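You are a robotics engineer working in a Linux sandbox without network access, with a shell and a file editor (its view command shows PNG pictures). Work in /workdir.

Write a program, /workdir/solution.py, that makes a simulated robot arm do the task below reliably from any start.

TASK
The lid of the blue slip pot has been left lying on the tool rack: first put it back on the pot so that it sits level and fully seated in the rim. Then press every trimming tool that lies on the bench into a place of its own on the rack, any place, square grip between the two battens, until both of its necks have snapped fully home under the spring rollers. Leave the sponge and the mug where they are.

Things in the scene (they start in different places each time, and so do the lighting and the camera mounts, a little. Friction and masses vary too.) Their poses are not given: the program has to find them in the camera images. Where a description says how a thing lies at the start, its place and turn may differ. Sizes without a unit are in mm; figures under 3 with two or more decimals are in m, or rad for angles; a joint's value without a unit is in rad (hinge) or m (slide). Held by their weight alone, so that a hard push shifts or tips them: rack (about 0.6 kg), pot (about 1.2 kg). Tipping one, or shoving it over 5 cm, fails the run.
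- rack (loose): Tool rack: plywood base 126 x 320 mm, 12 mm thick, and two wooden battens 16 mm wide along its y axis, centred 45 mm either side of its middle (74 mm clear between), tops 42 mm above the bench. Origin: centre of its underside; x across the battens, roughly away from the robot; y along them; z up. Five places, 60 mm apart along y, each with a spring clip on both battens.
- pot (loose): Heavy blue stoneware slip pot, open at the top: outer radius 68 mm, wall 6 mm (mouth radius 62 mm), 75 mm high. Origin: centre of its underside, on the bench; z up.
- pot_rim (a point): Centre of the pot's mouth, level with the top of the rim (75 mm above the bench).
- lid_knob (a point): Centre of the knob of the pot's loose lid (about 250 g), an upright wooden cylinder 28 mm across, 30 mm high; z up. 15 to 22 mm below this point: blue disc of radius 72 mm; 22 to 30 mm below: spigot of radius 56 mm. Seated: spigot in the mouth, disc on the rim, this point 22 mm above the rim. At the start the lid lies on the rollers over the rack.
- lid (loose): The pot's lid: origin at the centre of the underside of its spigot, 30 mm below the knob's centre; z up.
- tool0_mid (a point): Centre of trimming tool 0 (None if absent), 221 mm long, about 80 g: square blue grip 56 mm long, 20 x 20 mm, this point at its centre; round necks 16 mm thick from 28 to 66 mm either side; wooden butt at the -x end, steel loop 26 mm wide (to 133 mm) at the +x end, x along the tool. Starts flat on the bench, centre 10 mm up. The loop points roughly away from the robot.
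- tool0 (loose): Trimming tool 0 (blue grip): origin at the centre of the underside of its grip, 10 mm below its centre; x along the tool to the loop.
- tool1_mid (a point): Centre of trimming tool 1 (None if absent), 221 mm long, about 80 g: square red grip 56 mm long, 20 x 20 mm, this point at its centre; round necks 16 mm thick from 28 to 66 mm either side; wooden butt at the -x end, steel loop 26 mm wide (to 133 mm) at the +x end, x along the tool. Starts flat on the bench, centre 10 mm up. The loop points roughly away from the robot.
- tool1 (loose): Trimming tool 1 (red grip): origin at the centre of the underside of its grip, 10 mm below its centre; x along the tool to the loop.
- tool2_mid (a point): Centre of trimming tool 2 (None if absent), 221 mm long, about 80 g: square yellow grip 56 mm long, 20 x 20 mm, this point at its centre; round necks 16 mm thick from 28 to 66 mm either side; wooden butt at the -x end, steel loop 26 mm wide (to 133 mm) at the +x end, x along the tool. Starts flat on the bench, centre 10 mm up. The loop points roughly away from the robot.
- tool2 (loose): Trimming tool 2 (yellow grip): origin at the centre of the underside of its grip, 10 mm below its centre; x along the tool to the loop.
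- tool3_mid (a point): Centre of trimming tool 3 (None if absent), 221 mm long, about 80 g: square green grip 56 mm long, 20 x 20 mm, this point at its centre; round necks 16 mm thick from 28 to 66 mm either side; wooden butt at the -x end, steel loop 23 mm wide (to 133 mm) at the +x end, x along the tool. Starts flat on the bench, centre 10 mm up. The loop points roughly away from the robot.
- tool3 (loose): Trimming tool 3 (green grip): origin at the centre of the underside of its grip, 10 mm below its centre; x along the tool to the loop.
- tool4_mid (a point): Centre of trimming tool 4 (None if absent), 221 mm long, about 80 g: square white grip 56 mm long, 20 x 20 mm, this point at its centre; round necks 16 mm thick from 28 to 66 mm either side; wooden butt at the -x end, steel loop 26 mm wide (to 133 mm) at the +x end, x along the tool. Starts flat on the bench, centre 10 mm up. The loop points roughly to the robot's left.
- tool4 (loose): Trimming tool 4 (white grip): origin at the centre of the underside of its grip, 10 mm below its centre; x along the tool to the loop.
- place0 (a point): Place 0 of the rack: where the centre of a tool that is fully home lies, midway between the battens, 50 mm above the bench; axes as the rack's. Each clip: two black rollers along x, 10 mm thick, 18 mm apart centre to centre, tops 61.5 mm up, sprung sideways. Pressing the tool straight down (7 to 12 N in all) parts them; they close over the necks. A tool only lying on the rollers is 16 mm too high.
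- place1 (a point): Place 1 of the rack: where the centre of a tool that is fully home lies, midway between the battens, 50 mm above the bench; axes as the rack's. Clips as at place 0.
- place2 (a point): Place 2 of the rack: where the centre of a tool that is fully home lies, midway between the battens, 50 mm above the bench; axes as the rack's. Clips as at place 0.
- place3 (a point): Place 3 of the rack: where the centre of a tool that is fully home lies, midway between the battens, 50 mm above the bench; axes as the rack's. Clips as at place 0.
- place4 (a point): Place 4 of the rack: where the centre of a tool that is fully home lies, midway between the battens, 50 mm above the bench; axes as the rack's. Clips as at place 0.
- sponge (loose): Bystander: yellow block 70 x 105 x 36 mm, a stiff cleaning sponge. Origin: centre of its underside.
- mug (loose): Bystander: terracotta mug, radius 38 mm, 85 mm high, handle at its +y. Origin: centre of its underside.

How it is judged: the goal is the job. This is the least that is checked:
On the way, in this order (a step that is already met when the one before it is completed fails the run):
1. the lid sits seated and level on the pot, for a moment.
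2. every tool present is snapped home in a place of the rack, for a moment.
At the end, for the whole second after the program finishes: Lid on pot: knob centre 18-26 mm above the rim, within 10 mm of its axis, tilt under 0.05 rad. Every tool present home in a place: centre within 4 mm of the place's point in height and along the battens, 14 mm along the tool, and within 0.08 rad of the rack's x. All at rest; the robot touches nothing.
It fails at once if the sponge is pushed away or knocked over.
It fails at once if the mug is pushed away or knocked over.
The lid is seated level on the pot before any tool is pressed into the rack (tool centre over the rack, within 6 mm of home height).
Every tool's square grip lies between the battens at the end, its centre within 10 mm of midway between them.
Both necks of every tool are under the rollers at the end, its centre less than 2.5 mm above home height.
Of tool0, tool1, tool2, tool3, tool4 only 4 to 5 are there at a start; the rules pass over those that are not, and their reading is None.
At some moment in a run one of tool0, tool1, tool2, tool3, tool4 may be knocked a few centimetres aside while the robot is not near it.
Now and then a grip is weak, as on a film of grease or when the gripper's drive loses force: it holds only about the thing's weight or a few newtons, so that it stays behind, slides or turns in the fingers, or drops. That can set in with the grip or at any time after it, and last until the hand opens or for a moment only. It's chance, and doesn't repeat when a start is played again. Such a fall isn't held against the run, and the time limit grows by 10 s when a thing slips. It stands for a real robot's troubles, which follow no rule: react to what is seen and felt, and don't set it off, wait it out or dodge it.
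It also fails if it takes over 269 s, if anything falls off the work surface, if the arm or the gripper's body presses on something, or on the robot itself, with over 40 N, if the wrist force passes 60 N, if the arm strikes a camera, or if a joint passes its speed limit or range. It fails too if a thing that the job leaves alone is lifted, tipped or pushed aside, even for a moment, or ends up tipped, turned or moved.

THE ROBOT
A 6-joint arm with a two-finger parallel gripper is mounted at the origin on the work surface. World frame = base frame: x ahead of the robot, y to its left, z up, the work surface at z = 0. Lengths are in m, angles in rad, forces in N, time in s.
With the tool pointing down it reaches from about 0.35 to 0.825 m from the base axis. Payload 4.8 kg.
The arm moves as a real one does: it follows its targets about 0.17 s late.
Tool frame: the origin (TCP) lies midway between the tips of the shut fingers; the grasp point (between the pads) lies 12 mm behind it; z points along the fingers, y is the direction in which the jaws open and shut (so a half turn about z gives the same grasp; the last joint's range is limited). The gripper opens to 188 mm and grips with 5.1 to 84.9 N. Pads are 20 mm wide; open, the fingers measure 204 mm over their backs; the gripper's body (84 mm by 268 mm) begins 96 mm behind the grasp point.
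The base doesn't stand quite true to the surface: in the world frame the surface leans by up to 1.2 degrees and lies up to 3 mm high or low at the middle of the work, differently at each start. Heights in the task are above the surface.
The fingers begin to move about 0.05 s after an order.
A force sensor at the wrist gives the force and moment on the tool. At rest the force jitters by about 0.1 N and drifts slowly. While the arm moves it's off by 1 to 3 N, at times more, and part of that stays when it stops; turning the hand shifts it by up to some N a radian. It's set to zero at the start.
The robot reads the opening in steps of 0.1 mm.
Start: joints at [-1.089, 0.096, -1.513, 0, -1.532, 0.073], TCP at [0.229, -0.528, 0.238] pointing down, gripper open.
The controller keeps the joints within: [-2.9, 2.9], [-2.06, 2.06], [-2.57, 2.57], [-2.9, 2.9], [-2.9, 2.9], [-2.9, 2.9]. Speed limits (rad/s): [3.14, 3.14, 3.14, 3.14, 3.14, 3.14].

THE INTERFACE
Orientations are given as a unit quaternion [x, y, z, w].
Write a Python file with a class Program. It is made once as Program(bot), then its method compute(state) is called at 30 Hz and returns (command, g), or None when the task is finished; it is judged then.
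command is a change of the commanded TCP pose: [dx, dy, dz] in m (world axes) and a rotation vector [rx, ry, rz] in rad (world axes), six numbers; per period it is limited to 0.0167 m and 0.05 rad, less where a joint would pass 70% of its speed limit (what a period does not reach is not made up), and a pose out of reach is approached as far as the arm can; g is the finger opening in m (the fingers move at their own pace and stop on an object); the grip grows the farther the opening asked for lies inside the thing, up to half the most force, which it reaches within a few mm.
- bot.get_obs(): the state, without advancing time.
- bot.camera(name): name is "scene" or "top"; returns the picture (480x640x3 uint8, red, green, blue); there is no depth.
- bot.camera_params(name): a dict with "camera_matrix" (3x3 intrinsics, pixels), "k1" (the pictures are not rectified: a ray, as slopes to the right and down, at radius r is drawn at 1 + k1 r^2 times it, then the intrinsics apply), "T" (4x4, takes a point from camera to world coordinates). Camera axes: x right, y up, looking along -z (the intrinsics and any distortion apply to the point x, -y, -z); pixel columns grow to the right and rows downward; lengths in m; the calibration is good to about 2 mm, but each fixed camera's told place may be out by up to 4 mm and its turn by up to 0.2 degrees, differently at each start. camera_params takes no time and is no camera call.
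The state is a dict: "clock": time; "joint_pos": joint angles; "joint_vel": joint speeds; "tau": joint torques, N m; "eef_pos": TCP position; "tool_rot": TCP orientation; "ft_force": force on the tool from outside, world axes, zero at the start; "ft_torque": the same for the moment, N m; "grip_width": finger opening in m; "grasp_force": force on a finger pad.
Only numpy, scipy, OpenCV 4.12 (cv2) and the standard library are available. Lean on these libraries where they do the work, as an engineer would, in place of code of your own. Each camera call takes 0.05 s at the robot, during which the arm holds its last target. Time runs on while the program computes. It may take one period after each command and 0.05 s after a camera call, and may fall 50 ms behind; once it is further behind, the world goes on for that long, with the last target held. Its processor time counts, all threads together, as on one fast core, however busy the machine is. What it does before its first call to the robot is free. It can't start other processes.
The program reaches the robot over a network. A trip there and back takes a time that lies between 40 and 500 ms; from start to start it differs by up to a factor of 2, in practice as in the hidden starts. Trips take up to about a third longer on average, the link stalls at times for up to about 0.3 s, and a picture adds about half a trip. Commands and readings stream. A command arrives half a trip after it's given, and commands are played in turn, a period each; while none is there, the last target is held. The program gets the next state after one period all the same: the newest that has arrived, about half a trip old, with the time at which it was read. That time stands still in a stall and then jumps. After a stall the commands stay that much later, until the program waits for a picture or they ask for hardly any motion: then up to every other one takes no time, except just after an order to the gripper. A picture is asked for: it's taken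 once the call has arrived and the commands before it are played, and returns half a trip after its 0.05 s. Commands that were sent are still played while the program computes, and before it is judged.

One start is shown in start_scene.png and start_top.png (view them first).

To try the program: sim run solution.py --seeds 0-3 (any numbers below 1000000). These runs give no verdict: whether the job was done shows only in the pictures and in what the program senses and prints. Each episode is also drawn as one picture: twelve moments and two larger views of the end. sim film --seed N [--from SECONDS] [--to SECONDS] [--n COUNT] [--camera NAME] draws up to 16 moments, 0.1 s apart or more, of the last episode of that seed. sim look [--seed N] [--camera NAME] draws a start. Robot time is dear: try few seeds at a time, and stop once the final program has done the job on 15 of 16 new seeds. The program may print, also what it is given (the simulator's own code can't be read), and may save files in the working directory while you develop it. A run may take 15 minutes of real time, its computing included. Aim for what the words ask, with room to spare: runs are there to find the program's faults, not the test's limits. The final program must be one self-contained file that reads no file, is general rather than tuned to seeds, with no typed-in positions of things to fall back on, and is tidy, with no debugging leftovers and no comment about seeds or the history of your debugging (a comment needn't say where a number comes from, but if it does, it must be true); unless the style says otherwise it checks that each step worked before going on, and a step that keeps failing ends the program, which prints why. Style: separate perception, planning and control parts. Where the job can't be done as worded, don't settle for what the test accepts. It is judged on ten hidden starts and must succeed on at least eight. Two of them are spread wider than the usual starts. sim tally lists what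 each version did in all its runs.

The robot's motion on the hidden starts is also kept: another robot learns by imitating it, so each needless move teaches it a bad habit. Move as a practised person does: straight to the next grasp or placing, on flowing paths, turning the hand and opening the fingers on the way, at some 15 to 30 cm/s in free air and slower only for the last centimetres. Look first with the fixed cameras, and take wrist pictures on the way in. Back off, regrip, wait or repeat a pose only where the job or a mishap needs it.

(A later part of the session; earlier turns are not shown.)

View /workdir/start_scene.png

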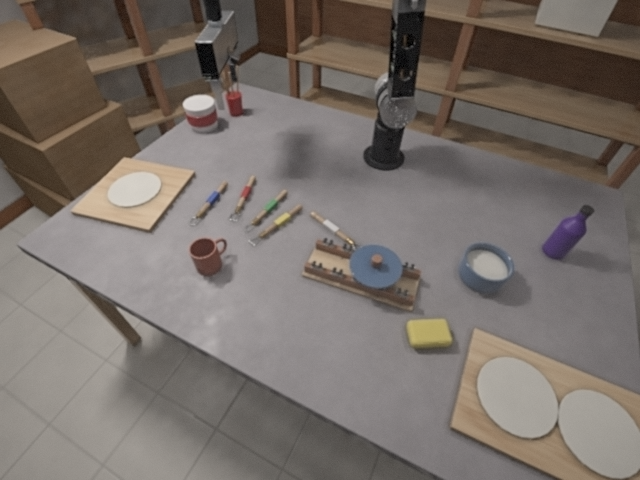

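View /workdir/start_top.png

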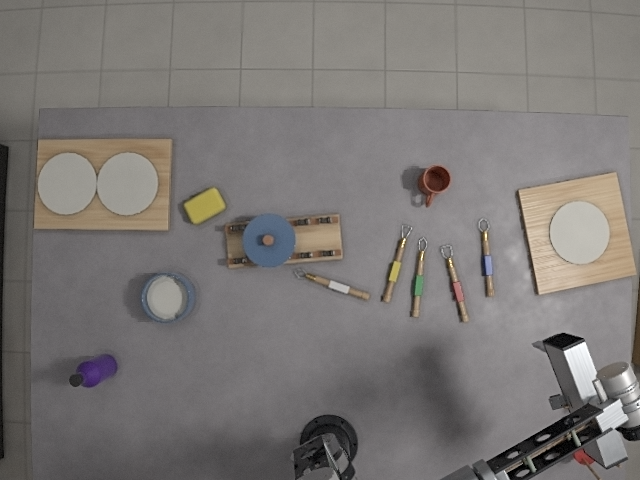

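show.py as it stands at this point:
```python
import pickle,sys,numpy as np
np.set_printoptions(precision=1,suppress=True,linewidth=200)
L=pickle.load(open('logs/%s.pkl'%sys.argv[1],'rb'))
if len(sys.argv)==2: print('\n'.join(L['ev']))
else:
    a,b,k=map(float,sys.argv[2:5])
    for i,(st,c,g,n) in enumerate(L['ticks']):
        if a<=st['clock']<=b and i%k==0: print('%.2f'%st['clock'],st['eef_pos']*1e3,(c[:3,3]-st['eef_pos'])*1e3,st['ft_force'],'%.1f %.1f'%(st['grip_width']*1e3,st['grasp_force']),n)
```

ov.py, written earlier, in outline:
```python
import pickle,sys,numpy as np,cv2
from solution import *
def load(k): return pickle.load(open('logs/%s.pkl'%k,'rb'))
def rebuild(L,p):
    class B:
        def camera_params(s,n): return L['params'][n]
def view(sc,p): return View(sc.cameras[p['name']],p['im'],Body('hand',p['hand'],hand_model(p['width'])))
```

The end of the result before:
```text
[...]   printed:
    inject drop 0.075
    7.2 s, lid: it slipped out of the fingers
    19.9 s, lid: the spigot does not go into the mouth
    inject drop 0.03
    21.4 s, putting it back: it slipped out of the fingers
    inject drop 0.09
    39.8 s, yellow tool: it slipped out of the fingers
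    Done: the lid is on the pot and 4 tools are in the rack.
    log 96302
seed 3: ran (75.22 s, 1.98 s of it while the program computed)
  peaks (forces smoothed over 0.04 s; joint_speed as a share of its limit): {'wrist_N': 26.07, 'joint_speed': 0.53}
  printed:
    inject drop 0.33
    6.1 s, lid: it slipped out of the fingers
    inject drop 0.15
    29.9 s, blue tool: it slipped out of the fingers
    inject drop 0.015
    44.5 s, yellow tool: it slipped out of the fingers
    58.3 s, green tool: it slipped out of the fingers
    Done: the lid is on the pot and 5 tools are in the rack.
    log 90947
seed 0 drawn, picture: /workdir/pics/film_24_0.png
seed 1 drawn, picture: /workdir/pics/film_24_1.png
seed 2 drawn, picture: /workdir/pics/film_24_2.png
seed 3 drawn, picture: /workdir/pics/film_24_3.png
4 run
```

```bash
cd /workdir; python3 show.py 06117 | awk '$1<36.5' | grep -v 'arch\|next_\|tool \[.top.\]\|rack' | cut -c1-130; echo;  python3 show.py 96302 | awk '$1<35' | grep -v 'arch\|next_\|tool \[.top.\]\|rack' | cut -c1-130; echo; python3 show.py 91954 | awk '$1>30' | grep -v 'arch\|next_\|rack\|lid' | cut -c1-130; cat > t9.py <<'E'
from ov import *
ims=[]
for a in sys.argv[1:]:
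    k,t,name,w=a.split(',')
    L=load(k); P=L['pics']; i=min((i for i in range(len(P)) if P[i]['name']==name),key=lambda i:abs(P[i]['t']-float(t)))
    j=i
    while j<len(P)-1 and P[j]['t']<P[i]['t']+.6: j+=1
    sc=rebuild(L,P[j] if w.islower() else P[i]); b=[b for b in sc.things if b.name.startswith(w.lower())][0]
    ims.append(crop(sc,P[i],b.pose[:3,3]))
if len(ims)%2: ims.append(ims[0]*0)
cv2.imwrite('pics/d.png',np.vstack([np.hstack(ims[i:i+2]) for i in range(0,len(ims),2)])[...,::-1])
E
python3 t9.py 06117,8.3,scene,lid 06117,35.6,scene,WHITE 96302,9.3,scene,lid 96302,15.5,scene,LID 91954,32.5,top,red 91954,41,top,red
```

View /workdir/pics/d.png

```text
0.23 fit lid ['top', 'scene'] -> 0.99 [-6.5 -1.3  0.6 -0.7 -0.8  0. ] (43 ms)
0.23 fit pot ['top', 'scene'] -> 0.78 [-7.   1.8  1.8  7.   1.3 -9.2] (27 ms)
0.23 fit blue tool ['top', 'scene'] -> 0.93 [-4.2 -6.5 -0.2 -0.3  1.1  7.2] (45 ms)
0.23 fit yellow tool ['top', 'scene'] -> 0.92 [-5.9 -2.2 -1.2  0.2 -3.6 10.9] (31 ms)
0.23 fit green tool ['top', 'scene'] -> 0.94 [-5.2 -0.6 -0.  -0.1 -0.4  2.7] (32 ms)
0.23 fit white tool ['top', 'scene'] -> 0.9 [ -2.1   9.2   0.2   2.1  -1.2 -19.5] (35 ms)
0.23 discover  ['top', 'scene'] ->   (800 ms)
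8.57 fit pot ['top', 'scene'] -> 0.78 [-0.4  0.8 -0.  -0.8 -1.1  3.8] (24 ms)
8.57 fit lid ['top', 'scene'] -> 0.98 [   0.9    1.     7.1 -257.8   97.   -12.6] (59 ms)
8.57 relocate lid ['top', 'scene'] -> True [  13.4  -33.2  -78.2 -441.2  112.3  -24.7] (135 ms)
12.90 feel -> None F [ 1.8 -2.7  7.8] off [ 1.4 -0.3  2.9  1.4 -3.2 -0.3]
15.07 fit lid ['scene'] -> 0.94 [ -0.    0.    0.5  -0.3 -15.    0. ] (11 ms)
15.07 fit lid ['scene'] -> 0.94 [ 0.   0.   0.1 -0.4 -3.2 -0. ] (7 ms)
15.07 check_held lid ['scene'] -> True [ 0.   0.   0.1 -0.4 -3.2 -0. ] (19 ms)
16.23 feel -> 7.3 F [-0.7  0.4  1.2] off [ 0.8  0.5  7.3  1.  -2.5  0. ]
16.70 feel -> 6.9 F [-0.9  1.1  6. ] off [-2.2 -1.9  6.9  1.1 -3.  -0.2]
17.17 feel -> 6.8 F [-2.6 -1.1  3.4] off [-4.2 -4.   6.8 -0.8  0.2 -0.6]
18.30 feel -> 5.6 F [-0.9 -0.2  1.2] off [ 0.5  0.5  5.6  0.4 -1.3 -3. ]
18.77 feel -> 5.4 F [-2.4 -1.3  4.4] off [-1.3  3.9  5.4  1.1 -2.9 -2.2]
23.52 fit pot ['top', 'scene'] -> 0.82 [-1.2  8.1  0.1  0.6  1.  -3.3] (25 ms)
23.52 fit lid ['top', 'scene'] -> 0.97 [   0.1    2.1    2.4 -265.1  -11.5    1.6] (47 ms)
23.52 relocate lid ['top', 'scene'] -> True [ 14.5  23.3 -48.5 103.8 -41.8   9.9] (127 ms)
28.38 feel -> None F [-0.6 -0.1  0.1] off [ 0.1  0.6  2.6  1.4 -0.6 -0.1]
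30.92 fit lid ['scene'] -> 0.96 [-0.1 -0.1 -0.4 -0.5  0.2 -0. ] (12 ms)
30.92 fit lid ['scene'] -> 1.0 [-0.1 -0.1 -0.2 -0.4  1.1  0. ] (12 ms)
30.92 check_held lid ['scene'] -> True [-0.1 -0.1 -0.2 -0.4  1.1  0. ] (24 ms)
33.02 feel -> -1.3 F [-0.7  0.4  1.6] off [ 0.4  0.5 -1.3  1.4 -1.2 -0.3]
35.73 fit white tool ['scene'] -> 0.23 [  12.8    5.5    0.1    0.    -0.  -106.2] (15 ms)

0.33 fit lid ['top', 'scene'] -> 1.0 [-2.6  2.7 -0.1 -7.1  1.8 -0. ] (43 ms)
0.33 fit pot ['top', 'scene'] -> 0.79 [ -4.9   6.6  -0.    1.6  -1.5 -12.5] (27 ms)
0.33 fit blue tool ['top', 'scene'] -> 0.93 [-4.4 -0.9 -2.4  5.3 -3.2 13.4] (39 ms)
0.33 fit red tool ['top', 'scene'] -> 0.96 [-4.   1.7 -0.6  0.4 -1.3 -9.4] (35 ms)
0.33 fit yellow tool ['top', 'scene'] -> 0.97 [-3.4  2.5 -0.6 -0.7 -2.4 31.8] (27 ms)
0.33 fit green tool ['top', 'scene'] -> 0.94 [-4.3  6.8 -0.1 -0.5 -0.2  9.6] (43 ms)
0.33 discover  ['top', 'scene'] ->   (823 ms)
9.76 fit pot ['top', 'scene'] -> 0.84 [-1.3  1.1 -0.4 -0.8  0.7  4.3] (15 ms)
9.76 fit lid ['top', 'scene'] -> 0.96 [  0.2   0.8   3.  -24.5 -90.5   1.1] (47 ms)
9.76 relocate lid ['top', 'scene'] -> True [  47.4 -157.9  -93.9   -7.8    1.2    1.9] (115 ms)
13.30 feel -> None F [-0.3  0.3  0.3] off [ 0.7 -0.1  2.7  1.1 -1.6 -0.8]
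15.50 fit lid ['scene'] -> 0.98 [ 0.3  0.   0.8  0.5 12.9  0. ] (11 ms)
15.50 fit lid ['scene'] -> 0.95 [0.1 0.  0.5 0.7 1.6 0. ] (10 ms)
15.50 check_held lid ['scene'] -> True [0.1 0.  0.5 0.7 1.6 0. ] (26 ms)
16.95 feel -> 5.3 F [-1.1  0.5  6. ] off [ 0.3  0.7  5.3  1.  -1.6  0.4]
17.41 feel -> 5.3 F [-2.   1.7  9.6] off [-3.   2.9  5.3  0.9 -1.5  0.3]
17.92 feel -> 5.3 F [-1.6  1.1  3.7] off [-3.7  3.6  5.3  0.4 -1.6  0.7]
19.39 feel -> 5.3 F [-2.9  1.6  3.2] off [ 1.3  0.8  5.3  3.  -3.6 -1.5]
19.86 feel -> 5.3 F [-2.9  3.1  2.1] off [-1.6  1.2  5.3  3.1 -3.4 -1.4]
23.89 fit pot ['top', 'scene'] -> 0.86 [ 7.2 -5.2  0.1  0.7 -0.6 15.2] (27 ms)
23.89 fit lid ['top', 'scene'] -> 0.97 [ -0.1   0.5   3.9 -12.2 -80.7   0.5] (51 ms)
23.89 relocate lid ['top', 'scene'] -> True [ 26.2  -8.  -92.7  -0.8   2.1   9.3] (127 ms)
28.26 feel -> None F [ 0.1 -0.   0.2] off [ 0.3 -0.9  2.9 -0.5 -0.3 -2.2]
30.60 fit lid ['scene'] -> 0.99 [ 0.   0.   0.4  0.3  3.8 -0. ] (7 ms)
30.60 fit lid ['scene'] -> 0.99 [-0.1  0.   0.1  0.4  0.3 -0.1] (11 ms)
30.60 check_held lid ['scene'] -> True [-0.1  0.   0.1  0.4  0.3 -0.1] (23 ms)
32.67 feel -> 0.4 F [-1.  -0.   1.7] off [ 0.6 -1.2  0.4 -0.6 -0.3 -3.2]

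32.69 fit red tool ['top', 'scene'] -> 0.94 [ -2.7   1.6 -11.7   0.5  68.6  11.2] (43 ms)
32.69 relocate red tool ['top', 'scene'] -> True [-20.8 -50.9 -14.4  -1.5  35.9 -34.9] (91 ms)
32.69 fit blue tool ['top'] -> 0.92 [-0.3  0.4  0.1 -0.3  0.1  0.8] (15 ms)
32.69 fit green tool ['top', 'scene'] -> 0.99 [  0.5   0.5  -0.6  -0.5 -25.   -1.2] (51 ms)
32.69 inspect green tool ['top', 'scene'] -> True [  0.5   0.5  -0.6  -0.5 -25.   -1.2] (51 ms)
32.69 fit white tool ['top', 'scene'] -> 0.67 [ -5.    1.1  -2.5   0.9 -99.5 -12.2] (51 ms)
32.69 inspect white tool ['top', 'scene'] -> False [ -5.    1.1  -2.5   0.9 -99.5 -12.2] (51 ms)
32.69 fit white tool ['top', 'scene'] -> 0.22 [ -2.9   9.3  -0.1   0.9 164.9  10.3] (47 ms)
32.69 relocate white tool ['top', 'scene'] -> False [ 0. -0. -0. -0.  0. -0.] (119 ms)
36.55 feel -> None F [-0.1  1.2 -1.6] off [-0.3 -0.2  2.9 -1.1 -0.2  0.5]
38.46 feel -> 16.3 F [-0.3  1.7 15. ] off [-0.2  0.9 16.3 -2.2  0.2  2.1]
38.73 fit blue tool ['top'] -> 0.91 [-0.2  0.2  0.  -0.1  0.2 -1.3] (15 ms)
41.05 fit red tool ['top', 'scene'] -> 0.97 [ 0.4  1.1 -9.5  0.8 37.8 23.9] (55 ms)
41.05 relocate red tool ['top', 'scene'] -> True [ -0.   -0.4  -2.3   4.9 -10.9  -7.3] (115 ms)
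41.05 fit blue tool ['top'] -> 0.91 [-0.2  0.4  0.1 -0.3  0.   2.9] (15 ms)
41.05 fit green tool ['top', 'scene'] -> 0.96 [  0.4   0.4  -0.9  -0.7 -10.3  -7.3] (43 ms)
41.05 inspect green tool ['top', 'scene'] -> True [  0.4   0.4  -0.9  -0.7 -10.3  -7.3] (43 ms)
41.05 fit white tool ['top', 'scene'] -> 0.95 [ -5.    2.3  -0.7   0.4 -17.2  -5.9] (47 ms)
41.05 inspect white tool ['top', 'scene'] -> True [ -5.    2.3  -0.7   0.4 -17.2  -5.9] (47 ms)
44.27 feel -> 3.3 F [-2.7  1.  15.7] off [-0.2 -0.8  3.3 -0.3  0.5 -2. ]
46.97 fit blue tool ['top', 'scene'] -> 0.93 [ 0.7 -5.6 -4.6 -0.3  3.3 -6.8] (44 ms)
46.97 relocate blue tool ['top', 'scene'] -> True [ 0.2  0.2  0.1 -0.2 -0.5 -1.4] (95 ms)
46.97 fit red tool ['top', 'scene'] -> 1.0 [-0.1 -0.2 -1.7  0.4 -7.  -9.7] (55 ms)
46.97 inspect red tool ['top', 'scene'] -> True [-0.1 -0.2 -1.7  0.4 -7.  -9.7] (55 ms)
46.97 fit green tool ['top', 'scene'] -> 0.97 [ -0.7  -1.3  -1.3  -0.3 -27.8  -0.9] (51 ms)
46.97 inspect green tool ['top', 'scene'] -> True [ -0.7  -1.3  -1.3  -0.3 -27.8  -0.9] (59 ms)
46.97 fit white tool ['top', 'scene'] -> 0.95 [  0.3  -0.1   0.2   0.4 -11.6  -2.1] (55 ms)
46.97 inspect white tool ['top', 'scene'] -> True [  0.3  -0.1   0.2   0.4 -11.6  -2.1] (59 ms)
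49.83 fit blue tool ['scene'] -> 0.9 [ 0.3 -0.5 -0.   0.1 -0.1  4.8] (11 ms)
54.77 feel -> -2.2 F [-2.5  2.3 15. ] off [-0.1 -0.4 -2.2 -0.7  0.5  0.6]
57.02 fit blue tool ['top', 'scene'] -> 0.97 [ -0.8  -0.6  -1.   -0.5 -12.7  -4.9] (52 ms)
57.02 inspect blue tool ['top', 'scene'] -> True [ -0.8  -0.6  -1.   -0.5 -12.7  -4.9] (55 ms)
57.02 fit red tool ['top', 'scene'] -> 0.98 [ -0.3  -0.1  -1.7   0.4 -11.4 -10.1] (71 ms)
57.02 inspect red tool ['top', 'scene'] -> True [ -0.3  -0.1  -1.7   0.4 -11.4 -10.1] (71 ms)
57.02 fit green tool ['top', 'scene'] -> 0.98 [ -0.8  -1.1  -0.9  -0.3 -13.  -11. ] (47 ms)
57.02 inspect green tool ['top', 'scene'] -> True [ -0.8  -1.1  -0.9  -0.3 -13.  -11. ] (47 ms)
57.02 fit white tool ['top', 'scene'] -> 0.95 [ -0.1   0.   -0.2   0.6 -24.1  -3.1] (59 ms)
57.02 inspect white tool ['top', 'scene'] -> True [ -0.1   0.   -0.2   0.6 -24.1  -3.1] (63 ms)
```

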